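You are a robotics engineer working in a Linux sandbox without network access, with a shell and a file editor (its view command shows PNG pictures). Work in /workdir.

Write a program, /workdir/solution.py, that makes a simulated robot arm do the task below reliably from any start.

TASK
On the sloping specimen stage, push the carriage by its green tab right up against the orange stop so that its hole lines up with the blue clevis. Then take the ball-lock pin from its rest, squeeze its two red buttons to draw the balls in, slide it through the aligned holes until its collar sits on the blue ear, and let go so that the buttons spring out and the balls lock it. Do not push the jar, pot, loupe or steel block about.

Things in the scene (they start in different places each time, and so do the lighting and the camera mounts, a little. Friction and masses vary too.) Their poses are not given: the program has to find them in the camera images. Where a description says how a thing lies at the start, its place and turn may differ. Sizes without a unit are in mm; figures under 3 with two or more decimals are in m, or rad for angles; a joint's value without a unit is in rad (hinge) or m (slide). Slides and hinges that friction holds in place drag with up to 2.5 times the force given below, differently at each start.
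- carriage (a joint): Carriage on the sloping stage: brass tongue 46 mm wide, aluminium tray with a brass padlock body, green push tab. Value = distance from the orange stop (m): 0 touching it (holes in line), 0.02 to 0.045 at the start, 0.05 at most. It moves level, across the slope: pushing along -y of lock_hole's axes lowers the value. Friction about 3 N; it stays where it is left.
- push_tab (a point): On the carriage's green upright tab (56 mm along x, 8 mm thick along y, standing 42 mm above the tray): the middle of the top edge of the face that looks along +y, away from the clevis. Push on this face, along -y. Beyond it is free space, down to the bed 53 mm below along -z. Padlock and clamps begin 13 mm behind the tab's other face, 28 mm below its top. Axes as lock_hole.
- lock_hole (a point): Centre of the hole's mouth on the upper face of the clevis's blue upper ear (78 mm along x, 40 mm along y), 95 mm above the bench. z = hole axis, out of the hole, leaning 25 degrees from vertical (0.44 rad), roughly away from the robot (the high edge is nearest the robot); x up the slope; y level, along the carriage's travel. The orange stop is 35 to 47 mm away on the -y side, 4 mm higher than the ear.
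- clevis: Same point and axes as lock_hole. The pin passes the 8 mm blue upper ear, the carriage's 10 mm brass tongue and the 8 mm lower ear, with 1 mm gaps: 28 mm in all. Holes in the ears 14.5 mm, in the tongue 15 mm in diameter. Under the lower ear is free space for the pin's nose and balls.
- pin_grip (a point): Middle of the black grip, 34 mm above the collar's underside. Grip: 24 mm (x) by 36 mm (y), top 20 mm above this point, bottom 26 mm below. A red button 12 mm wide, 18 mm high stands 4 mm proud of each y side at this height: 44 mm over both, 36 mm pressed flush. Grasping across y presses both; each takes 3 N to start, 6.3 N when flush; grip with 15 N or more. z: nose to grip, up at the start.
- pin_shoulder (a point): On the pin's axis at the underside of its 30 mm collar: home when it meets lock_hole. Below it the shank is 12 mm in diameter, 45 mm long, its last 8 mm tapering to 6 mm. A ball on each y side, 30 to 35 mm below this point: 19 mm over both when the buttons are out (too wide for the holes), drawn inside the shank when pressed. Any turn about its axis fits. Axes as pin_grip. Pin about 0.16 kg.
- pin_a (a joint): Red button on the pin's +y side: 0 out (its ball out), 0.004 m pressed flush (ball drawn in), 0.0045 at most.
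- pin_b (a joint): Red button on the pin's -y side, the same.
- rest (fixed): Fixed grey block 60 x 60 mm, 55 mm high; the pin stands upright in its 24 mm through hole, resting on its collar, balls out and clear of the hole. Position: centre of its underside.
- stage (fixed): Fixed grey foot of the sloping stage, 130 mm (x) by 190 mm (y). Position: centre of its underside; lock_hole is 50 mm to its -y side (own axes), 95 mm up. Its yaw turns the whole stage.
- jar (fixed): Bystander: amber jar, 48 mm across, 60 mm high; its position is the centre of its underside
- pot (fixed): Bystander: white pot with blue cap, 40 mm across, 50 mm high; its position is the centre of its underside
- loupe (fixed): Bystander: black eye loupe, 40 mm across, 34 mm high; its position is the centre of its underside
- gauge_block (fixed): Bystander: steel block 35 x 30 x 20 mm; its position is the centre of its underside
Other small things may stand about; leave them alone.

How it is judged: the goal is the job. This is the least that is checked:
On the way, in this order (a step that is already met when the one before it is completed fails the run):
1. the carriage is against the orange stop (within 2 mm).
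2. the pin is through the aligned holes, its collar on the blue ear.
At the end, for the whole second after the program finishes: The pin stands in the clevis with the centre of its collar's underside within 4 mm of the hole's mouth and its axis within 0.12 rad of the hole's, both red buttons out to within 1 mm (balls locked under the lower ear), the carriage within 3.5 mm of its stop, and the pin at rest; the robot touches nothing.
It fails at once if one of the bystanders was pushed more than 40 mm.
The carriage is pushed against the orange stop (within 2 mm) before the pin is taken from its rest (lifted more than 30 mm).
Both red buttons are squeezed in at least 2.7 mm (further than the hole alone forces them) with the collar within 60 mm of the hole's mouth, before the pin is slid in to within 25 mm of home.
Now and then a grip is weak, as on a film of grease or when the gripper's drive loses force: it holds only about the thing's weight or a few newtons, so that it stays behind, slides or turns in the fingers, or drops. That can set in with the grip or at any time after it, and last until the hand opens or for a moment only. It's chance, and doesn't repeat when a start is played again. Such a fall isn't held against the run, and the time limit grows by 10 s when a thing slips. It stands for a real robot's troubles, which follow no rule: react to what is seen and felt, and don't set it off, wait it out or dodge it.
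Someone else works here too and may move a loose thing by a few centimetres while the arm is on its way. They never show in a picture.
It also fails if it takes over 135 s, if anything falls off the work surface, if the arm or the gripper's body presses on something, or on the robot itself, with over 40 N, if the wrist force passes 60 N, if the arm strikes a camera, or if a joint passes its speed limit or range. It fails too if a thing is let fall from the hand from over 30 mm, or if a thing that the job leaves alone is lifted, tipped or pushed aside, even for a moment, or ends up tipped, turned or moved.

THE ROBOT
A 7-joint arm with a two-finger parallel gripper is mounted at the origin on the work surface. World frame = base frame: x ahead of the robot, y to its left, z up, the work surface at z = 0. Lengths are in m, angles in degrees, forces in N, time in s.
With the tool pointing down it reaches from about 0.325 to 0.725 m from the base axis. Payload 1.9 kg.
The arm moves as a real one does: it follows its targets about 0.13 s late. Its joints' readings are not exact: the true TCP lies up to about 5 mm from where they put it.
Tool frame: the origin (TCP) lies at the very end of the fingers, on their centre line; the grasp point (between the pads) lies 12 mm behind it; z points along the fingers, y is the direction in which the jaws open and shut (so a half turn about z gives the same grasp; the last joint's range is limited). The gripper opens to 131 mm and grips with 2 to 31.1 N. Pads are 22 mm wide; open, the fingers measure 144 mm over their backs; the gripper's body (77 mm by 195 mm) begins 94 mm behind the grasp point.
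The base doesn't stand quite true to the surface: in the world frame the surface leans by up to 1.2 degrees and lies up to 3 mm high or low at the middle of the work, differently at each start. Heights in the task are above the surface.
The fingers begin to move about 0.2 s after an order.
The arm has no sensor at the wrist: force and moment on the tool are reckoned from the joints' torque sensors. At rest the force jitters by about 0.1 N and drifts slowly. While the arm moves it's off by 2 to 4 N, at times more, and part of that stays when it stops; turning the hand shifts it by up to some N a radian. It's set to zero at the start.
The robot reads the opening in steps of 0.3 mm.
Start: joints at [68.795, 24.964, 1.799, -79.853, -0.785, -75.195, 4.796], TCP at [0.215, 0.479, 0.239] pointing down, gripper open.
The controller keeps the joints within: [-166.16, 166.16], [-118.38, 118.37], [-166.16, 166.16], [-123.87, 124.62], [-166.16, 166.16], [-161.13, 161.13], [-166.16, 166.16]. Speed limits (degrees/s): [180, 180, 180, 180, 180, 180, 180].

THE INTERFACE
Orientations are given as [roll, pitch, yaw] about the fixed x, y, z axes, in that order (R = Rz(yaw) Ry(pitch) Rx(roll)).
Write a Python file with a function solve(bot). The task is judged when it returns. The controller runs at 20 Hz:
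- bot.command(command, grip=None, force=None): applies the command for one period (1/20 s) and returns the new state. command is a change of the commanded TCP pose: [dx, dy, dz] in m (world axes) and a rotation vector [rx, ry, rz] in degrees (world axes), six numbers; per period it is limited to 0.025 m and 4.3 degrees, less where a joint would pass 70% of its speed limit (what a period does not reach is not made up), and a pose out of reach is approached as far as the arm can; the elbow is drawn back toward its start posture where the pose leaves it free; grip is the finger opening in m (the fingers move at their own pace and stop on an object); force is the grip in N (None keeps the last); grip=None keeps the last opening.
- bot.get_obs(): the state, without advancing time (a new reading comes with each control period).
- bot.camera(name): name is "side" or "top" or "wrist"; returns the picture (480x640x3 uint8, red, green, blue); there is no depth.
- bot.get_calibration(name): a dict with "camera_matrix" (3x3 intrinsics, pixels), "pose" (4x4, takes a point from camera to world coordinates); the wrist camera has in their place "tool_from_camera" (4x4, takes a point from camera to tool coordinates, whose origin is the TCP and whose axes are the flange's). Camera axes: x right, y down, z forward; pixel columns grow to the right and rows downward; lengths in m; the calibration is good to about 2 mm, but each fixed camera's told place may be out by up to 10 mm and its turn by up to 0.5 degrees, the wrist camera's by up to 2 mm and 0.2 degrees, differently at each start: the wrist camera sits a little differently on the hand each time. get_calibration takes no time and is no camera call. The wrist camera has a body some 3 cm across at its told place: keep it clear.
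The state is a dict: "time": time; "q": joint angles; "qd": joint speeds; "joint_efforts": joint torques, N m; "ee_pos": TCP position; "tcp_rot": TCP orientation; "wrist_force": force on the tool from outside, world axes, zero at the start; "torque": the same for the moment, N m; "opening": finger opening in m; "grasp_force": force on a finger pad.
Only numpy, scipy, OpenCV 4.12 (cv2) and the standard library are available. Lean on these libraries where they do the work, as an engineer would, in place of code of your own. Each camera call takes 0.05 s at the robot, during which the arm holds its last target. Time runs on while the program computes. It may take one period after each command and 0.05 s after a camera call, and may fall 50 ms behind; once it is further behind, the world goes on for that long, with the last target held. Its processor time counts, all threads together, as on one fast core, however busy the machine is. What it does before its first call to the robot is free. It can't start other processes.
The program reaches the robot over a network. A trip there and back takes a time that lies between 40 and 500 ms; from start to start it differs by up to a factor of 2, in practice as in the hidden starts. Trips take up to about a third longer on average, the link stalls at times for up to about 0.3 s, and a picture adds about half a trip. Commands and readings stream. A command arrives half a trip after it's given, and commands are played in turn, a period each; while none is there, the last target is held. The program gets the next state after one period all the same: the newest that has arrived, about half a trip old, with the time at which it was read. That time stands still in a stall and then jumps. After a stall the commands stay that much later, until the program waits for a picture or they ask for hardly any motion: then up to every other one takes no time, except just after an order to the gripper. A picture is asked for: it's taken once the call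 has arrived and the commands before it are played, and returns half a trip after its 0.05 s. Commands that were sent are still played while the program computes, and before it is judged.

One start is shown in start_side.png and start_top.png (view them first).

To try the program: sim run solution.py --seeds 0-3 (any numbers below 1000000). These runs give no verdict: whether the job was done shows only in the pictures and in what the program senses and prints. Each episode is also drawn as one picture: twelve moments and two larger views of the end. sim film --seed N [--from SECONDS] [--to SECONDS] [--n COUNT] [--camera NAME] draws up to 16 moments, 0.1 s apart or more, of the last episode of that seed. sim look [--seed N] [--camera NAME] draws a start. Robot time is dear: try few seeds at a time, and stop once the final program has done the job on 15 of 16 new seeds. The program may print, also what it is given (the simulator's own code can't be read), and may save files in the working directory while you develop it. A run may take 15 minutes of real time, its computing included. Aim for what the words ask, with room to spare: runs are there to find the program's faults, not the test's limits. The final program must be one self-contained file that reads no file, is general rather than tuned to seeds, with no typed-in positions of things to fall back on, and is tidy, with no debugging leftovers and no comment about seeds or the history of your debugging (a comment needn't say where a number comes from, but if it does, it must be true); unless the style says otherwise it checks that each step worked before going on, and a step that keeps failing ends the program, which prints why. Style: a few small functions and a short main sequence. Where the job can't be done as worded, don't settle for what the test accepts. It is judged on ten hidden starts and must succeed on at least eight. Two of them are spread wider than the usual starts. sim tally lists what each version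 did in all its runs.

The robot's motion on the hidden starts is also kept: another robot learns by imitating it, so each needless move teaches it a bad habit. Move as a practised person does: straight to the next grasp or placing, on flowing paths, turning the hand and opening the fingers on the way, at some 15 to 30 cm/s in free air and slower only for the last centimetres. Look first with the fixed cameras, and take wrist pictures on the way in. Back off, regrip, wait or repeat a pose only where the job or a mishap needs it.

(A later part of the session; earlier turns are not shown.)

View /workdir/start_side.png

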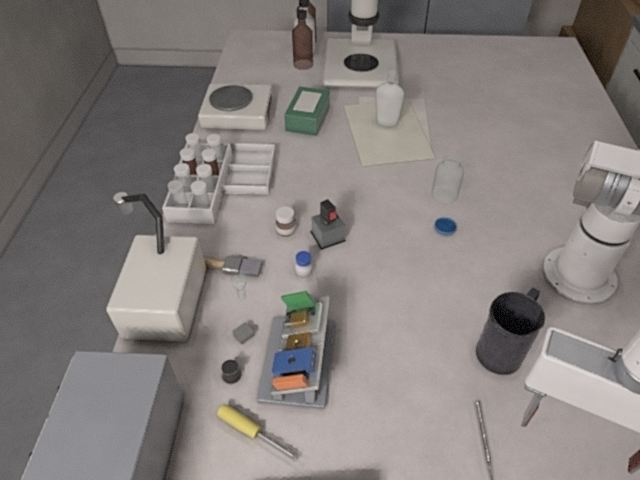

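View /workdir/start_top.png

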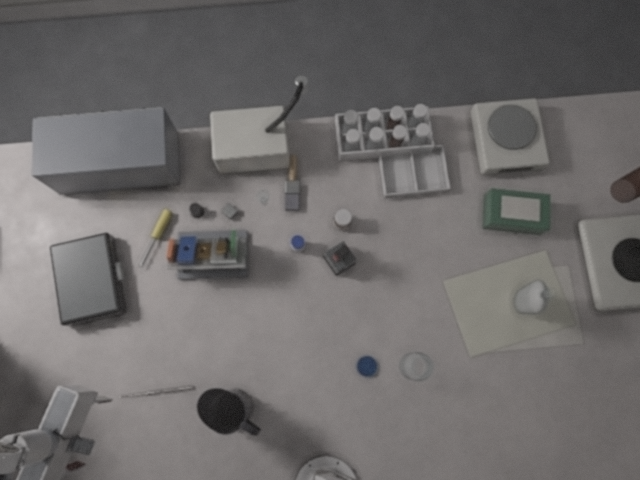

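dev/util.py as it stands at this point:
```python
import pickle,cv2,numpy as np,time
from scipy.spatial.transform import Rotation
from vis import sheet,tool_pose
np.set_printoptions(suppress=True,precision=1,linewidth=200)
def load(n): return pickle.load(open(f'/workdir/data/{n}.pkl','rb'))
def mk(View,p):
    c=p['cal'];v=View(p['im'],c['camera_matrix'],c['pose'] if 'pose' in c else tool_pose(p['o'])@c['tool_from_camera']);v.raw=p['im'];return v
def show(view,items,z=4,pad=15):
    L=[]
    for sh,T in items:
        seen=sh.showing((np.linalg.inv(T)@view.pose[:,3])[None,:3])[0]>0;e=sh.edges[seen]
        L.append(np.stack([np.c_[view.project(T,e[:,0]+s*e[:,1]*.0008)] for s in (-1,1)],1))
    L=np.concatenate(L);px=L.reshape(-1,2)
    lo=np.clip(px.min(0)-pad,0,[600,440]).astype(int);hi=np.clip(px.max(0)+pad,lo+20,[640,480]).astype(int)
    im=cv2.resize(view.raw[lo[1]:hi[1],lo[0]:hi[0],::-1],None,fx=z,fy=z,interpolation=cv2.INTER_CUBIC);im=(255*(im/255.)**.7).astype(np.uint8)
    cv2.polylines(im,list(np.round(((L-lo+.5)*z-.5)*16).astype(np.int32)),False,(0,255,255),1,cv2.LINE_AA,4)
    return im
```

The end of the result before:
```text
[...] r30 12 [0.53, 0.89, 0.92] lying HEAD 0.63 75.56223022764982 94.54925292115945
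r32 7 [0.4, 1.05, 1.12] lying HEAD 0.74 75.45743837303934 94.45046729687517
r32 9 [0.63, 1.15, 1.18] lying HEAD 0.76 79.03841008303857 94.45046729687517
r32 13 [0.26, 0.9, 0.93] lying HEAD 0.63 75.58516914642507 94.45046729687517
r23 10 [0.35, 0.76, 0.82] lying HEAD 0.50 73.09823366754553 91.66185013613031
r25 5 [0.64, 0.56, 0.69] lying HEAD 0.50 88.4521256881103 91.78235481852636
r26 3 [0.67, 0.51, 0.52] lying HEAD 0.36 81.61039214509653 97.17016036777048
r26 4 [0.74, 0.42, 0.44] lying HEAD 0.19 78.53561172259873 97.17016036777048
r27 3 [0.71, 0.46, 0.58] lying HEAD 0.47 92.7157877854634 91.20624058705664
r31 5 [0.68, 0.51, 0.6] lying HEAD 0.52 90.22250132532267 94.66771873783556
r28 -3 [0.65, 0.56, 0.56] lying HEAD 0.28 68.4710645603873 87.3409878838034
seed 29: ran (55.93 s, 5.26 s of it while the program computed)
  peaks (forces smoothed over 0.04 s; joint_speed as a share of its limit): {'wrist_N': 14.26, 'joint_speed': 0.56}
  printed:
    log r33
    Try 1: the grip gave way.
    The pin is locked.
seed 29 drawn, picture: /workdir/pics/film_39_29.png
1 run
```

```bash
cd /workdir && cp solution.py dev/v4.py; wc -l solution.py; awk 'length>120{print FILENAME": "FNR}' solution.py; python3 -m pyflakes solution.py 2>&1 | head; sed -n 1,75p solution.py; sed -n 140,325p solution.py
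```

```bash
cd /workdir && sed -n 325,720p solution.py
```

```text
687 solution.py
"""Push the carriage against its stop, then lock it with the ball-lock pin.

Poses are 4x4 matrices. The pin's frame is pin_grip, the stage's is lock_hole and the hand's is the TCP.
Things are found by matching wire models of them to the edges and colours of a picture.
"""
import itertools
from contextlib import suppress

import cv2
import numpy as np
from numpy.linalg import inv, norm
from scipy.optimize import differential_evolution
from scipy.spatial.transform import Rotation

MM = 0.001
PERIOD = 0.05
TRIES = 5

SLOPE = 0.44
HOLE_HEIGHT = 0.095
REST_HEIGHT = 0.055
STANDING_HEIGHT = 0.089     # of pin_grip above the bench, with the pin in its rest
LYING_HEIGHT = 0.015        # and with the pin on its side
SHANK_LENGTH = 0.045
TAB_SHUT = 0.091            # y of the tab's face with the carriage at its stop
CARRY_HEIGHT = 0.24         # of pin_grip, so that the nose clears the tab

FINGER = 0.0065             # a finger's thickness
BITE = 0.017                # how far the fingertips reach past pin_grip
OPEN, AJAR = 0.075, 0.057
FIRM, LIGHT = 22.0, 5.5     # N; the light grip carries the pin but lets it be turned
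FAST, NEAR, SLOW, CREEP = 0.28, 0.16, 0.045, 0.014      # m/s
TURN_RATE = 1.0             # rad/s
SHOULDER_HEIGHT, HAND_LENGTH = 0.282, 0.339
EASY_SPAN = (0.39, 0.74)    # from shoulder to wrist, with the elbow neither folded up nor straight

RED, ORANGE, GREEN, BLUE, BLACK = range(5)


class Failure(Exception):
    """A step did not work."""


def frame(x=0.0, y=0.0, z=0.0, yaw=0.0, pitch=0.0, roll=0.0):
    """The pose at a place and turn; arrays give a stack of poses."""
    values = np.stack(np.broadcast_arrays(x, y, z, yaw, pitch, roll), axis=-1)
    pose = np.zeros(values.shape[:-1] + (4, 4)) + np.eye(4)
    pose[..., :3, 3] = values[..., :3]
    pose[..., :3, :3] = Rotation.from_euler("ZYX", values[..., 3:]).as_matrix()
    return pose


def heading(pose):
    """The yaw of a pose whose y axis is about level."""
    return np.arctan2(-pose[0, 1], pose[1, 1])


def angle_between(a, b):
    return Rotation.from_matrix(a[:3, :3].T @ b[:3, :3]).magnitude()


def apart(a, b):
    """The level distance between two poses."""
    return norm((a - b)[:2, 3])


def is_lying(pin):
    return pin[2, 2] < 0.7


def slipped(held, x=0.0, y=0.0, z=0.0, turn=0.0):
    """The pin's pose in the hand after a shift along the hand's axes and a turn between the pads."""
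    grip = held[:3, 3]
    return frame(grip[0] + x, grip[1] + y, grip[2] + z, pitch=turn) @ frame(*-grip) @ held

        """How well the picture agrees with the shape at each of the poses."""
        eye = (inv(poses) @ view.pose[:, 3])[:, :3].astype(np.float32)
        strength = view.edge_strength(poses, self.edges[:, 0], self.edges[:, 1])
        score = 2 * ((strength - 0.15) * self.showing(eye)).mean(1)
        for colour, weight, points in self.patches:
            found = cv2.remap(view.colour[colour], *view.project(poses, points), cv2.INTER_LINEAR)
            score += weight * ((found - 0.3) * self.unhidden(eye, points)).mean(1)
        return score


# Bevelled parts are drawn a little under size, where their edges show.
GRIP = ((-11.2, 11.2), (-17.2, 17.2), (-26, 19.2))
GRIP_EDGES = [block(*GRIP, 3), cylinder(15, (-34, -26), 8)]
GRIP_TOP = (BLACK, 0.3, spots((-9, 0, 9), (-15, -5, 5, 15), (20,)))
HEAD = Shape(GRIP_EDGES + [block((-5.7, 5.7), (-21.8, 21.8), (-9, 9), 5)],
             [GRIP_TOP, (RED, 0.6, spots((-4, 0, 4), (-20.5, 20.5), (-6, 0, 7)))], GRIP)
SQUEEZED = Shape(GRIP_EDGES, [GRIP_TOP, (RED, -0.3, spots((-9, 0, 9), (-15, 15), (20,)))], GRIP)
SHANK = Shape([cylinder(6, (-71, -34), 4)], solid=((-14, 14), (-16, 16), (-34, 19)))
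FLANKS = Shape([SHANK.edges, cylinder(15, (-34, -26), 6)],
               [(BLACK, 0.4, spots((-12, 12), (-14, 0, 14), (-22, -9, 4, 16))),
                (BLACK, 0.4, spots((-8, 0, 8), (-18, 18), (-22, -15, 15))),
                (BLACK, -0.3, np.r_[spots((-15, 15), (0,), (-30,)), spots((0,), (-15, 15), (-30,))])], GRIP)
REST = Shape([block((-30, 30), (-30, 30), (-86, -34), 6), block((-33, 33), (-33, 33), (-89, -86), 12)],
             solid=GRIP)
PAD = Shape([block((-12, 10), (-1.25, 1.25), (-63, -2), 4)])
PAD_CORNERS = spots((-12, 10), (-1, 1), (-63, -2))
CLEVIS = Shape([block((-39, 39), (-20, 20), (-8, 0), 5), cylinder(7.25, (-1, -1), 5)[::2],
                block((-29.6, 29.6), (-46.6, -35.4), (-20, 4), 6)],
               [(BLUE, 0.4, spots((-36, -18, 18, 36), (-17, 17), (0,))),
                (ORANGE, 0.2, spots((-26, 0, 26), (-44, -38), (4,)))])
TAB = Shape([block((-27.6, 27.6), (-7.6, -0.4), (-9, 33), 6)],
            [(GREEN, 0.4, spots((-24, -8, 8, 24), (-6, -2), (33,)))])
# The stage with its carriage shut, less the ear's high end, which the held pin hides.
SHUT = Shape([CLEVIS.edges[(CLEVIS.edges[:, 0, 0] < 0.012) | (CLEVIS.edges[:, 0, 1] < -0.03)],
              block((-27.6, 27.6), (TAB_SHUT / MM - 7.6, TAB_SHUT / MM - 0.4), (-9, 33), 8)])
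# Points on the fingers, the underside of the gripper's body and the wrist camera.
HAND_POINTS = np.r_[spots((-11, 11), (-38, 38), (0, -35, -70)),
                    spots((-39, 0, 39), (-98, -50, 0, 50, 98), (-106,)), spots((82,), (-22,), (-164,))]


# ---------------------------------------------------------------- seeing

class View:
    """One picture as edge and colour maps, with the camera's pose."""

    def __init__(self, image, matrix, pose):
        self.matrix, self.pose = matrix, pose
        dark, bench = np.float32(np.percentile(image[:400:4, ::4], (0.5, 50), axis=(0, 1)))
        haze = max(dark.min() - 0.15 * bench.mean(), 0)
        rgb = np.maximum(image.astype(np.float32) - haze, 0) / (bench - haze)
        root = cv2.GaussianBlur(np.sqrt(rgb), (0, 0), 0.6)
        gx, gy = cv2.Scharr(root, -1, 1, 0, scale=1 / 32), cv2.Scharr(root, -1, 0, 1, scale=1 / 32)
        xx, xy, yy = (cv2.transform(g, np.ones((1, 3))) for g in (gx * gx, gx * gy, gy * gy))
        strongest = cv2.blur(cv2.dilate(xx + yy, np.ones((5, 5))), (3, 3)) + 0.03 ** 2
        self.tensor = cv2.merge([xx / strongest, xy / strongest, yy / strongest])
        r, g, b = cv2.split(cv2.GaussianBlur(rgb, (0, 0), 1.0))
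        grey = (r + g + b) / 3
        tints = (r - g - 2 * abs(g - b), r - g - 0.3 * abs(g - b), g - np.maximum(r, b), b - r)
        self.colour = [np.clip(c, 0, 1) for c in [4 * t / (grey + 0.3) for t in tints] + [1.6 - 2 * grey]]

    def project(self, poses, points):
        """Pixel columns and rows of points that are given in the frames poses."""
        camera = (self.matrix @ (inv(self.pose) @ poses)[..., :3, :]).astype(np.float32)
        p = camera[..., :3] @ points.T.astype(np.float32) + camera[..., 3:]
        return p[..., 0, :] / p[..., 2, :], p[..., 1, :] / p[..., 2, :]

    def edge_strength(self, poses, points, directions):
        """From 0 to 1: how clear an edge runs through each point in its direction."""
        u, v = self.project(poses, points)
        du, dv = np.subtract(self.project(poses, points + directions * MM), (u, v))
        xx, xy, yy = cv2.split(cv2.remap(self.tensor, u, v, cv2.INTER_LINEAR))
        across = (xx * dv * dv - 2 * xy * du * dv + yy * du * du) / (du * du + dv * dv + 1e-9)
        return np.maximum(across - 0.5 * (xx + yy - across), 0) ** 0.75

    def blank(self, pose, corners):
        """Ignore red within and around the outline of a convex body."""
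        outline = cv2.convexHull(np.int32(np.c_[self.project(pose, corners)]))
        cv2.fillConvexPoly(self.colour[RED], outline, 0)
        cv2.polylines(self.colour[RED], [outline], True, 0, thickness=13)

    def blobs(self, colour, height, areas):
        """Where blobs of a colour and a range of areas lie if they are at this height; only those in reach."""
        _, _, stats, centres = cv2.connectedComponentsWithStats((self.colour[colour] > 0.3).astype(np.uint8))
        centres = centres[[i for i in np.argsort(-stats[:, 4]) if areas[0] <= stats[i, 4] <= areas[1]]]
        rays = np.c_[centres, np.ones(len(centres))] @ (self.pose[:3, :3] @ inv(self.matrix)).T
        points = self.pose[:3, 3] + rays * (height - self.pose[2, 3]) / rays[:, 2:]
        return [p for p in points if 0.25 < norm(p[:2]) < 0.8][:8]


def search(what, score, guesses, reach, least):
    """The best-scoring parameters within reach of one of the guesses."""
    def evolve(guess, rounds=90):
        bounds = np.c_[np.subtract(guess, reach), np.add(guess, reach)]
        return differential_evolution(lambda x: -score(x), bounds, strategy="rand1bin", maxiter=rounds,
                                      mutation=(0.3, 0.7), recombination=0.9, tol=0.002, polish=False,
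                                      rng=0, vectorized=True, updating="deferred")
    if len(guesses) > 1:
        guesses = [min(guesses, key=lambda guess: evolve(guess, 20).fun)]
    best = evolve(guesses[0]) if guesses else None
    if best is None or -best.fun < least:
        raise Failure(f"cannot see the {what}")
    return best.x


def find_stage(view, shape, guesses, reach, least):
    """The stage's pose, from guesses (x, y, z, yaw)."""
    x = search("clevis", lambda x: shape.match(view, frame(*x, -SLOPE)), guesses, reach, least)
    return frame(*x, -SLOPE)


def find_tab(view, stage):
    """The y of the tab's face in the stage's frame."""
    return search("tab", lambda x: TAB.match(view, stage @ frame(*x)), [(0, TAB_SHUT + 0.025, 0)],
                  (0.003, 0.03, 0.002), 0.15)[1]


def find_rest(view, guesses, reach):
    """The pose of the pin in the middle of its rest, from guesses (x, y, z, yaw, the rest's yaw)."""
    def score(x):
        return HEAD.match(view, frame(*x[:4])) + REST.match(view, frame(*x[:3], x[4]))
    return frame(*search("pin in its rest", score, guesses, reach, 0.5)[:4])


def find_standing_pin(view, near, reach, least=0.35):
    """The pose of the pin in the rest or the hole; reach is (x, y, z, yaw[, pitch, roll]) in the frame near."""
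    x = search("pin", lambda x: HEAD.match(view, near @ frame(*x)), [np.zeros(len(reach))], reach, least)
    return near @ frame(*x)


def find_lying_pin(view, rest, least):
    """The pose of the pin lying on its side: on the bench, on something low or on top of its rest."""
    def pose(x):
        share = (x[2] - eye[2]) / (height - eye[2])     # a raised pin stays on its line of sight
        return frame(*(eye[i] + share * (x[i] - eye[i]) for i in (0, 1)), *x[2:5]) @ frame(yaw=x[5])

    def score(x):
        doubt = (x[2] - height) + (x[4] - np.pi / 2) ** 2
        return HEAD.match(view, pose(x)) + FLANKS.match(view, pose(x)) - doubt

    eye, height = view.pose[:3, 3], rest[2, 3] - STANDING_HEIGHT + LYING_HEIGHT
    if any(norm(p[:2] - rest[:2, 3]) < 0.04 for p in view.blobs(RED, height + REST_HEIGHT, (4, 1500))):
        height += REST_HEIGHT
    guesses = [(*p, yaw, np.pi / 2, np.pi / 4)
               for p in view.blobs(RED, height, (4, 1500))[:4] for yaw in np.arange(4) * np.pi / 2]
    x = search("fallen pin", score, guesses, (0.03, 0.03, 0, 0.9, 0, np.pi / 2), 0.3)
    guesses = [(*x[:2], height + 0.02, x[3] + flip, np.pi / 2, x[5] * np.cos(flip)) for flip in (0, np.pi)]
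    return pose(search("fallen pin", score, guesses, (0.008, 0.008, 0.02, 0.15, 0.3, 0.5), least))


def find_loose_pin(view, stage, rest, least):
    """The pose of the pin in its rest, in the hole or lying about, whichever fits best."""
    poses = []
    with suppress(Failure):
        poses.append(find_standing_pin(view, rest, (0.012, 0.012, 0.005, np.pi / 2), 0.45))
    with suppress(Failure):
        poses.append(find_standing_pin(view, stage @ frame(z=0.017) @ SEATED, (0.012, 0.012, 0.02, 1, 0.2, 0.2)))
    with suppress(Failure):
        poses.append(find_lying_pin(view, rest, least))
    if not poses:
        raise Failure("cannot see the pin")
    return poses[HEAD.match(view, np.array(poses)).argmax()]


def find_held_pin(view, hand, held, opening):
    """The pin's pose in the hand. It is midway between the pads, but may have slid or turned there."""
    def pads(x):
        return sum(PAD.match(view, hand @ frame(*x) @ frame(y=side * (opening / 2 + 1.25 * MM))) for side in (-1, 1))

    def score(x):
        pins = hand @ slipped(held, x[0], y, *x[1:])
        doubt = np.minimum(30 * x[2] ** 2, 0.05)    # a turn shows poorly, so it needs clear evidence
        return SQUEEZED.match(view, pins) + 0.5 * SHANK.match(view, pins) - doubt

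    y = search("fingers", pads, [(0, 0, 0)], (0.003, 0.004, 0.003), 0)[1] - held[1, 3]
    x = search("pin in the hand", score, [(0, 0, 0)], (0.015, 0.028, 0.6), 0.25)
    return slipped(held, x[0], y, *x[1:])


def survey(view):
    """The rough poses of the stage and of the pin in its rest, from a fixed camera."""
    ears = [(*p, np.pi) for p in view.blobs(BLUE, HOLE_HEIGHT, (120, 4000))]
    buttons = [(*p, 0, 0) for p in view.blobs(RED, STANDING_HEIGHT, (8, 400))]
    stage = find_stage(view, CLEVIS, ears, (0.02, 0.02, 0.001, 1.2), 0.4)
    return stage, find_tab(view, stage), find_rest(view, buttons, (0.03, 0.03, 0.001, np.pi / 2, np.pi / 4))
```

```text

# ---------------------------------------------------------------- moving

def hand_pose(state):
    return frame(*state["ee_pos"], *np.radians(state["tcp_rot"][::-1]))


class Arm:
    """Streams smooth paths to the robot and keeps its readings."""

    def __init__(self, bot):
        self.bot, self.states = bot, [bot.get_obs()]
        self.target = self.pose
        self.grip, self.force = None, FIRM      # the opening and grip force that are ordered
        self.held = None                        # the pin's pose in the hand, as planned or as last seen

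    @property
    def state(self):
        return self.states[-1]

    @property
    def pose(self):
        return hand_pose(self.state)

    def send(self, target):
        turn = Rotation.from_matrix(target[:3, :3] @ self.target[:3, :3].T).as_rotvec(degrees=True)
        self.states.append(self.bot.command(np.r_[(target - self.target)[:3, 3], turn], self.grip, self.force))
        self.target = target

    def wait(self, seconds, until=None):
        """Hold the pose. True if until() cut it short."""
        for _ in range(round(seconds / PERIOD)):
            self.send(self.target)
            if until and until():
                return True
        return False

    def glide(self, *legs, until=None):
        """Move along legs (pose, speed[, opening]) with rounded corners. True if until() cut it short."""
        start = self.target[:3, :3]
        poses = np.array([self.target] + [leg[0] for leg in legs])
        knots = np.c_[poses[:, :3, 3], Rotation.from_matrix(poses[:, :3, :3] @ start.T).as_rotvec()]
        steps = np.diff(knots, axis=0)
        seconds = np.maximum(norm(steps[:, :3], axis=1) / [leg[1] for leg in legs],
                             norm(steps[:, 3:], axis=1) / TURN_RATE)
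        ticks = np.r_[0, np.cumsum(seconds)] / PERIOD
        window = np.hanning(12)[1:-1] / np.hanning(12).sum()
        samples = np.arange(2 - len(window), ticks[-1] + len(window))
        path = np.array([np.convolve(np.interp(samples, ticks, k), window, "valid") for k in knots.T])
        targets = frame(*path[:3])
        targets[:, :3, :3] = Rotation.from_rotvec(path[3:].T).as_matrix() @ start
        for tick, target in zip(samples + len(window) / 2, targets):
            for begin, leg in zip(ticks, legs):
                if len(leg) > 2 and tick >= begin:
                    self.grip = leg[2]
            self.send(target)
            if until and until():
                return True
        return False

    def carry(self, *legs, until=None):
        """Like glide, with the poses of the held pin."""
        return self.glide(*[(pin @ inv(self.held), speed) for pin, speed in legs], until=until)

    def look(self, name="wrist"):
        if name == "wrist":
            self.wait(0.1)
        image, calibration = self.bot.camera(name), self.bot.get_calibration(name)
        self.states.append(self.bot.get_obs())
        self.target = self.pose
        pose = self.pose @ calibration["tool_from_camera"] if name == "wrist" else calibration["pose"]
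        view = View(image, calibration["camera_matrix"], pose)
        if self.grip:       # the open hand's pads are as red as the buttons
            for side in (-1, 1):
                view.blank(self.pose @ frame(y=side * self.state["opening"] / 2), PAD_CORNERS)
        return view

    def look_at_held_pin(self):
        view = self.look()
        self.held = find_held_pin(view, self.pose, self.held, self.state["opening"])
        return view

    def blocked(self, direction, rise):
        """Whether the force against a direction has grown by rise while the hand stood still."""
        travel = np.array([state["ee_pos"] for state in self.states[-40:]]) @ direction
        force = -np.array([state["wrist_force"] for state in self.states[-40:]]) @ direction
        return force[-1] - force[abs(travel - travel[-1]) < 0.7 * MM].min() > rise

    def has_pin(self):
        return self.grip == 0 and 0.008 < self.state["opening"] < 0.05

    def squeezes_buttons(self):
        """Whether the buttons are in far enough for the balls to pass the holes, but for a brief lapse."""
        return self.has_pin() and any(0.034 < state["opening"] < 0.0393 for state in self.states[-7:])

    def grips_firmly(self):
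        """Whether the fingers press hard on the pin, but for a brief lapse."""
        return self.has_pin() and max(state["grasp_force"] for state in self.states[-7:]) > 0.7 * FIRM


def arch(start, goal, height):
    """Fast legs from one pose to another by way of a height; short ways stay lower."""
    distance = apart(start, goal)
    ramp = (goal - start)[:2, 3] * min(0.045 / (distance + 1e-9), 0.4)
    corners = [frame(*side * ramp, np.clip(height - pose[2, 3], 0, 2 * distance)) @ pose
               for side, pose in ((1, start), (-1, goal))]
    return [(corners[0], FAST), (corners[1], FAST), (goal, NEAR)]


def in_hand(lean, bite=BITE):
    """The pin's pose in a hand that grips across its y axis, leaning toward its -x side."""
    return inv(frame(pitch=-lean, roll=np.pi) @ frame(z=bite))


def overreach(hand):
    """How far a pose of the hand is outside the arm's easy reach."""
    span = norm((hand @ frame(z=-HAND_LENGTH))[:3, 3] - (0, 0, SHOULDER_HEIGHT))
    return max(0, EASY_SPAN[0] - span, span - EASY_SPAN[1])


def awkwardness(hand, stage, rest):
    """A cost for a pose of the hand that is hard to reach, twists or straightens the wrist, or meets a fixture."""
    wrist = (hand @ frame(z=-HAND_LENGTH))[:3, 3]
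    from_base = frame(yaw=-np.arctan2(wrist[1], wrist[0])) @ hand @ frame(roll=np.pi)
    twist, straightening = abs(heading(from_base)), -from_base[0, 2]
    points = HAND_POINTS @ hand[:3, :3].T + hand[:3, 3]
    depth = 0
    for base, low, high in ((frame(*stage[:3, 3], heading(stage)), (-75, -60, -200), (75, 150, 45)),
                            (rest, (-45, -45, -200), (45, 45, -30))):
        local = (points - base[:3, 3]) @ base[:3, :3]
        depth += max(0, np.minimum(local - np.multiply(low, MM), np.multiply(high, MM) - local).min(1).max())
    return overreach(hand) + 0.2 * max(0, twist - np.pi / 2) + 0.3 * max(0, straightening - 0.3) + 2 * depth


def over_hole(stage, held):
    """The pin's pose for a last look at the hole: close above it, and out of the camera's way."""
    return stage @ frame(x=0.012 + 0.06 * angle_between(held, in_hand(0)), z=SHANK_LENGTH + 0.028) @ SEATED


def choose_grasp(stage, pin):
    """The grasp with the least lean that keeps both the pin and the hole in easy reach."""
    return min((in_hand(lean) for lean in np.arange(0, 0.55, 0.02)),
               key=lambda held: max(overreach(pose @ inv(held)) for pose in (pin, over_hole(stage, held))))


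# ---------------------------------------------------------------- the job

def push_carriage(arm, stage, tab):
    """Push the carriage against its stop. Returns the stage as seen from near, and legs that lead away."""
    def hand(face, lift=0.0):
        x, y, z, _ = stage @ (0, face + FINGER, 0.015, 1)
        return frame(x, y, z + lift, heading(stage) + np.pi, roll=np.pi)

    def at_stop():
        gap = (inv(stage) @ arm.pose)[1, 3] - FINGER - TAB_SHUT
        return gap < 0.008 and arm.blocked(-stage[:3, 1], 3.5)

    arm.glide((hand(tab + 0.015, 0.09), FAST, 0))
    view = arm.look()
    stage = find_stage(view, CLEVIS, [(*stage[:3, 3], heading(stage))], (0.04, 0.04, 0.018, 0.2), 0.4)
    legs = [(hand(find_tab(view, stage) + 0.014), NEAR), (hand(TAB_SHUT + 0.003), SLOW)]
    for beyond in (0.012, 0.019, 0.026):    # the wrist yields about 1 mm per N
        if arm.glide(*legs, (hand(TAB_SHUT - beyond), 0.6 * SLOW), until=at_stop) or arm.wait(1.0, at_stop):
            return stage, [(hand(TAB_SHUT + 0.012, 0.005), NEAR), (hand(TAB_SHUT + 0.015, 0.06), FAST)]
        legs = []
    raise Failure("the carriage does not reach its stop")


def approach(arm, pin, held, way=None, opening=OPEN):
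    """Bring the open hand to where a grasp begins, and look."""
    arm.held = held
    start = pin @ inv(held) @ frame(z=-0.09)
    way = way or arch(arm.target, start, 0.2)[:2]
    arm.glide(*way, (start, FAST, opening))
    return arm.look()


def grasp(arm, pin, speed=0.8 * NEAR):
    def bumped():
        return norm(arm.state["wrist_force"] - free) > 10

    hand, free, arm.force = pin @ inv(arm.held), arm.state["wrist_force"], FIRM
    if arm.glide((hand @ frame(z=-0.045), 1.2 * speed), (hand, speed), (hand, speed, 0), until=bumped):
        let_go(arm, arm.state["opening"])
        raise Failure("something is in the way of the fingers")
    if not arm.wait(1.8, arm.grips_firmly):
        let_go(arm)
        raise Failure("no firm grip on the pin")


def let_go(arm, opening=AJAR):
    """Take the load off, open the fingers and draw back."""
    here = arm.pose
    arm.glide((here, SLOW), (here @ frame(z=-0.4 * MM), 0.002, opening), (here @ frame(z=-0.07), NEAR))


def take_to_hole(arm, stage, pin):
    """Carry the pin from its rest to just above the hole. Returns the stage as seen from there."""
    def slipping():
        still_near = apart(arm.target @ arm.held, pin) < 0.05
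        return not arm.squeezes_buttons() or (still_near and not arm.grips_firmly())

    planned, clear = arm.held, frame(z=SHANK_LENGTH + 0.01) @ pin
    if arm.carry((clear, NEAR), *arch(clear, over_hole(stage, planned), CARRY_HEIGHT), until=slipping):
        raise Failure("the grip gave way")
    view = arm.look_at_held_pin()
    if not arm.squeezes_buttons() or angle_between(planned, arm.held) > 0.15 or arm.held[2, 3] > 0:
        raise Failure("the pin has slipped in the fingers")
    return find_stage(view, SHUT, [(*stage[:3, 3], heading(stage))], (0.008, 0.008, 0.01, 0.04), 0.2)


def slide_in(arm, home, holds):
    """Slide the pin along its axis to home while holds(), and let go. True if it was felt to arrive there."""
    def out(hand):
        return (inv(home) @ hand @ arm.held)[2, 3]

    def stopped():
        return not holds() or (out(arm.pose) < SHANK_LENGTH + 0.008 and arm.blocked(-home[:3, 2], 5))

    def press(*legs):
        return arm.carry(*[(home @ frame(z=z), speed) for z, speed in legs], until=stopped) or arm.wait(0.9, stopped)

    legs = [(SHANK_LENGTH + 0.014, 0.7 * NEAR), (SHANK_LENGTH + 0.003, SLOW), (SHANK_LENGTH - 0.01, CREEP),
            (0.005, SLOW)]
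    felt = press(*[leg for leg in legs if leg[0] < out(arm.target)], (-0.003, CREEP)) or press((-0.008, CREEP))
    if not arm.has_pin():
        raise Failure("the pin has dropped")
    if not felt:
        arm.look_at_held_pin()
    short = out(arm.pose)
    if short > (0.022 if holds() else 0.008):
        arm.carry((home @ frame(z=SHANK_LENGTH + 0.028), 0.5 * NEAR))
        raise Failure("the pin does not go in")
    let_go(arm)
    return felt and short < 0.01


def lock(arm, stage, pin):
    """Grasp the pin, which stands in its rest or part way in the hole, and leave it locked."""
    grasp(arm, pin)
    if apart(pin, stage) < 0.06:
        home = stage @ SEATED @ frame(yaw=heading(inv(stage @ SEATED) @ pin))
    else:
        home = take_to_hole(arm, stage, pin) @ SEATED
    if not slide_in(arm, home, arm.squeezes_buttons):
        raise Failure("the collar was not felt to meet the ear")
    find_standing_pin(arm.look(), home, (0.008, 0.008, 0.008, 0.6))


# ---------------------------------------------------------------- mishaps

def lift_to(arm, goal):
    """Raise the held pin clear of its surroundings and carry it to a pose."""
    pin = arm.target @ arm.held
    clear = frame(z=np.clip(0.16 - pin[2, 3], 0, 0.08)) @ pin
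    if arm.carry((clear, NEAR), *arch(clear, goal, CARRY_HEIGHT), until=lambda: not arm.has_pin()):
        raise Failure("the pin has dropped")


def lever_upright(arm, home, fold):
    """Hook the slanting pin's nose in the rest's hole and push it upright, turning it in the fingers by fold."""
    def hand(turn, ahead, depth):
        nose = facing @ slipped(arm.held, turn=turn) @ NOSE
        return frame(*(home @ (0, 0, -0.034 - depth, 1) - nose)[:3] + ahead * way / norm(way)) @ facing

    facing = home @ inv(slipped(arm.held, turn=fold))
    way = -(facing @ arm.held)[:3, 2] * (1, 1, 0)
    arm.glide((hand(0, 0.006, -0.012), 0.5 * NEAR), (hand(0, 0.006, 0.008), 0.5 * SLOW))
    arm.force = LIGHT
    swing = [(hand(turn, 0.011, 0.009), 0.6 * SLOW) for turn in np.linspace(0, fold, 6)]
    arm.glide(*swing, (hand(fold, 0.003, 0.009), CREEP), (hand(fold, 0.002, 0.022), CREEP))
    arm.held = slipped(arm.held, turn=fold)


def stand_in_rest(arm, stage, rest):
    """Put the held pin back in its rest, from where it can be grasped afresh. Returns its pose."""
    def fold():
        lean = np.arctan2(arm.held[0, 2], -arm.held[2, 2])
        return lean - np.clip(lean, -0.75, 0.75)

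    def hand(pin):
        return pin @ inv(slipped(arm.held, turn=fold()))

    home = min((rest @ frame(yaw=spin) for spin in np.radians(np.arange(0, 360, 5))),
               key=lambda pin: awkwardness(hand(pin), stage, rest) + 0.02 * angle_between(hand(pin), arm.target))
    pin = arm.target @ arm.held
    if apart(pin, rest) > 0.015 or pin[2, 3] > rest[2, 3] + SHANK_LENGTH - 0.01 or fold():
        lift_to(arm, frame(z=SHANK_LENGTH + 0.035) @ hand(home) @ arm.held)
        if not fold():      # seen side-on, the pin's pose shows less well than it did on the bench
            arm.look_at_held_pin()
    if fold():
        lever_upright(arm, home, fold())
    slide_in(arm, home, arm.has_pin)
    return home


def look_for_pin(arm, stage, rest):
    """The pose of the pin, which has left the hand. The wrist camera looks first, from where it was last felt."""
    if arm.grip == 0:
        x, y, _ = [state for state in arm.states if state["grasp_force"] > 1][-1]["ee_pos"]
        arm.glide((frame(z=0.03) @ arm.target, NEAR, OPEN), (frame(x, y, 0.22, np.arctan2(y, x), roll=np.pi), FAST))
    for name, least in (("wrist", 0.75), ("side", 0.6), ("top", 0.6)):
        with suppress(Failure):
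            return find_loose_pin(arm.look(name), stage, rest, least)
    raise Failure("cannot find the pin")


def pick_up(arm, rest, pin):
    """Feel down onto the lying pin from above and grasp it by its grip."""
    def plan(pin, yaw):
        x, y, z = pin[:3, 3]
        yaw += (np.arctan2(pin[1, 2], pin[0, 2]) - yaw + np.pi / 2) % np.pi - np.pi / 2
        hand = frame(x, y, z - 0.011, yaw, roll=np.pi)
        if overreach(hand) > 0.025:
            raise Failure("the pin lies out of reach")
        return inv(hand) @ pin

    view = approach(arm, pin, plan(pin, np.arctan2(pin[1, 3], pin[0, 3])), opening=AJAR)
    pin = find_lying_pin(view, rest, 0.75)
    arm.held = plan(pin, heading(arm.pose @ frame(roll=np.pi)))
    grasp(arm, pin, CREEP)
    roll = np.arctan2(arm.held[1, 1], arm.held[1, 0])
    arm.held = arm.held @ frame(yaw=(roll + np.pi / 4) % (np.pi / 2) - np.pi / 4)     # the pads square it up


def regain(arm, stage, rest):
    """Get the pin to stand in its rest or in the hole, with the hand ready above it. Returns its pose."""
    def turned_to(yaw, pin):
        return pin @ frame(yaw=np.pi * round((yaw - heading(pin)) / np.pi))

    arm.wait(0.4)
    if not arm.has_pin():
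        pin = look_for_pin(arm, stage, rest)
        if is_lying(pin):
            pick_up(arm, rest, pin)
    if arm.has_pin():
        pin = stand_in_rest(arm, stage, rest)
    pin = turned_to(np.arctan2(pin[1, 3], pin[0, 3]), pin)
    seen = find_loose_pin(approach(arm, pin, choose_grasp(stage, pin)), stage, rest, 0.75)
    if is_lying(seen) or apart(seen, pin) > 0.03:
        raise Failure("the pin does not stand where it should")
    return turned_to(heading(pin), seen)


def do_job(arm):
    stage, tab, rest = survey(arm.look("side"))
    stage, way = push_carriage(arm, stage, tab)
    view = approach(arm, rest, choose_grasp(stage, rest), way)
    rest = find_rest(view, [(*rest[:3, 3], heading(rest), 0)], (0.04, 0.04, 0.018, 0.5, np.pi / 4))
    for attempt in range(TRIES):
        try:
            return lock(arm, stage, regain(arm, stage, rest) if attempt else rest)
        except Failure as trouble:
            print(f"Try {attempt + 1}: {trouble}.")
    raise Failure(f"the pin is not locked after {TRIES} tries")


def solve(bot):
    try:
        do_job(Arm(bot))
        print("The pin is locked.")
    except Failure as trouble:
        print(f"Stopped: {trouble}.")
```

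```bash
cd /workdir; ls data/look | wc -l; ls data/look | head -5; cat dev/t5.py; sim look --help | head -20; cd dev; python3 - <<'E'
from util import *
for k in list(range(7,19))+list(range(25,34)):
    d=load(f'r{k}');p=d['pics'][2];L=d['log'][p['i']:]
    j=next(i for i,(c,g,o) in enumerate(L) if o['opening']<.07)
    print(k,round(max(np.linalg.norm(o['wrist_force']-p['o']['wrist_force']) for c,g,o in L[:j]),1),end=' | ')
E
```

```text
48
side_0.png
side_1.png
side_10.png
side_11.png
side_12.png
import sys;sys.path.insert(0,'/workdir')
from util import *
import solution as S
cal=load('p0')['side_cal']
de=S.differential_evolution;sc=[]
def spy(*a,**k):
    r=de(*a,**k);sc.append(round(-float(r.fun),2));return r
S.differential_evolution=spy
ims=[]
for s in range(int(sys.argv[1]),int(sys.argv[2])):
    im=cv2.imread(f'/workdir/data/look/side_{s}.png')[...,::-1].copy();t=time.time();sc.clear()
    v=S.View(im,cal['camera_matrix'],cal['pose']);v.raw=im
    try: st,tab,pin=S.survey(v)
    except S.Failure as e: print(s,e,sc);continue
    print(s,st[:3,3]*1e3,round(np.degrees(S.heading(st))%360-180),round(tab*1e3),pin[:3,3]*1e3,round(np.degrees(S.heading(pin))),'lean',round(np.degrees(S.choose_lean(st,pin))),sc,round(time.time()-t,2))
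    a=show(v,[(S.CLEVIS,st),(S.TAB,st@S.frame(y=tab))],3,6);b=show(v,[(S.HEAD,pin)],5,6)
    h=max(len(a),len(b));ims.append(np.hstack([np.pad(i,((0,h-len(i)),(0,0),(0,0))) for i in (a,b)]))
sheet(ims,6)
usage: sim look [-h] [--seed SEED] [--camera CAMERA]

options:
  -h, --help       show this help message and exit
  --seed SEED
  --camera CAMERA
7 3.5 | 8 2.6 | 9 4.4 | 10 3.2 | 11 3.4 | 12 2.5 | 13 4.0 | 14 4.9 | 15 2.9 | 16 2.7 | 17 3.3 | 18 2.9 | 25 4.0 | 26 2.1 | 27 2.4 | 28 3.1 | 29 3.5 | 30 3.8 | 31 3.2 | 32 2.8 | 33 2.6 |
```

```bash
cd /workdir; sim look --seed 30 --camera side; sim look --seed 30 --camera top; ls pics | grep -i look | head; python3 -c "
import pickle;print(pickle.load(open('data/p0.pkl','rb')).keys())"
```

```text
picture: /workdir/pics/look_53.png
picture: /workdir/pics/look_54.png
look_1.png
look_2.png
look_3.png
look_4.png
look_53.png
look_54.png
dict_keys(['side', 'side_cal', 'top', 'top_cal', 'wrist', 'wrist_cal', 'obs'])
```

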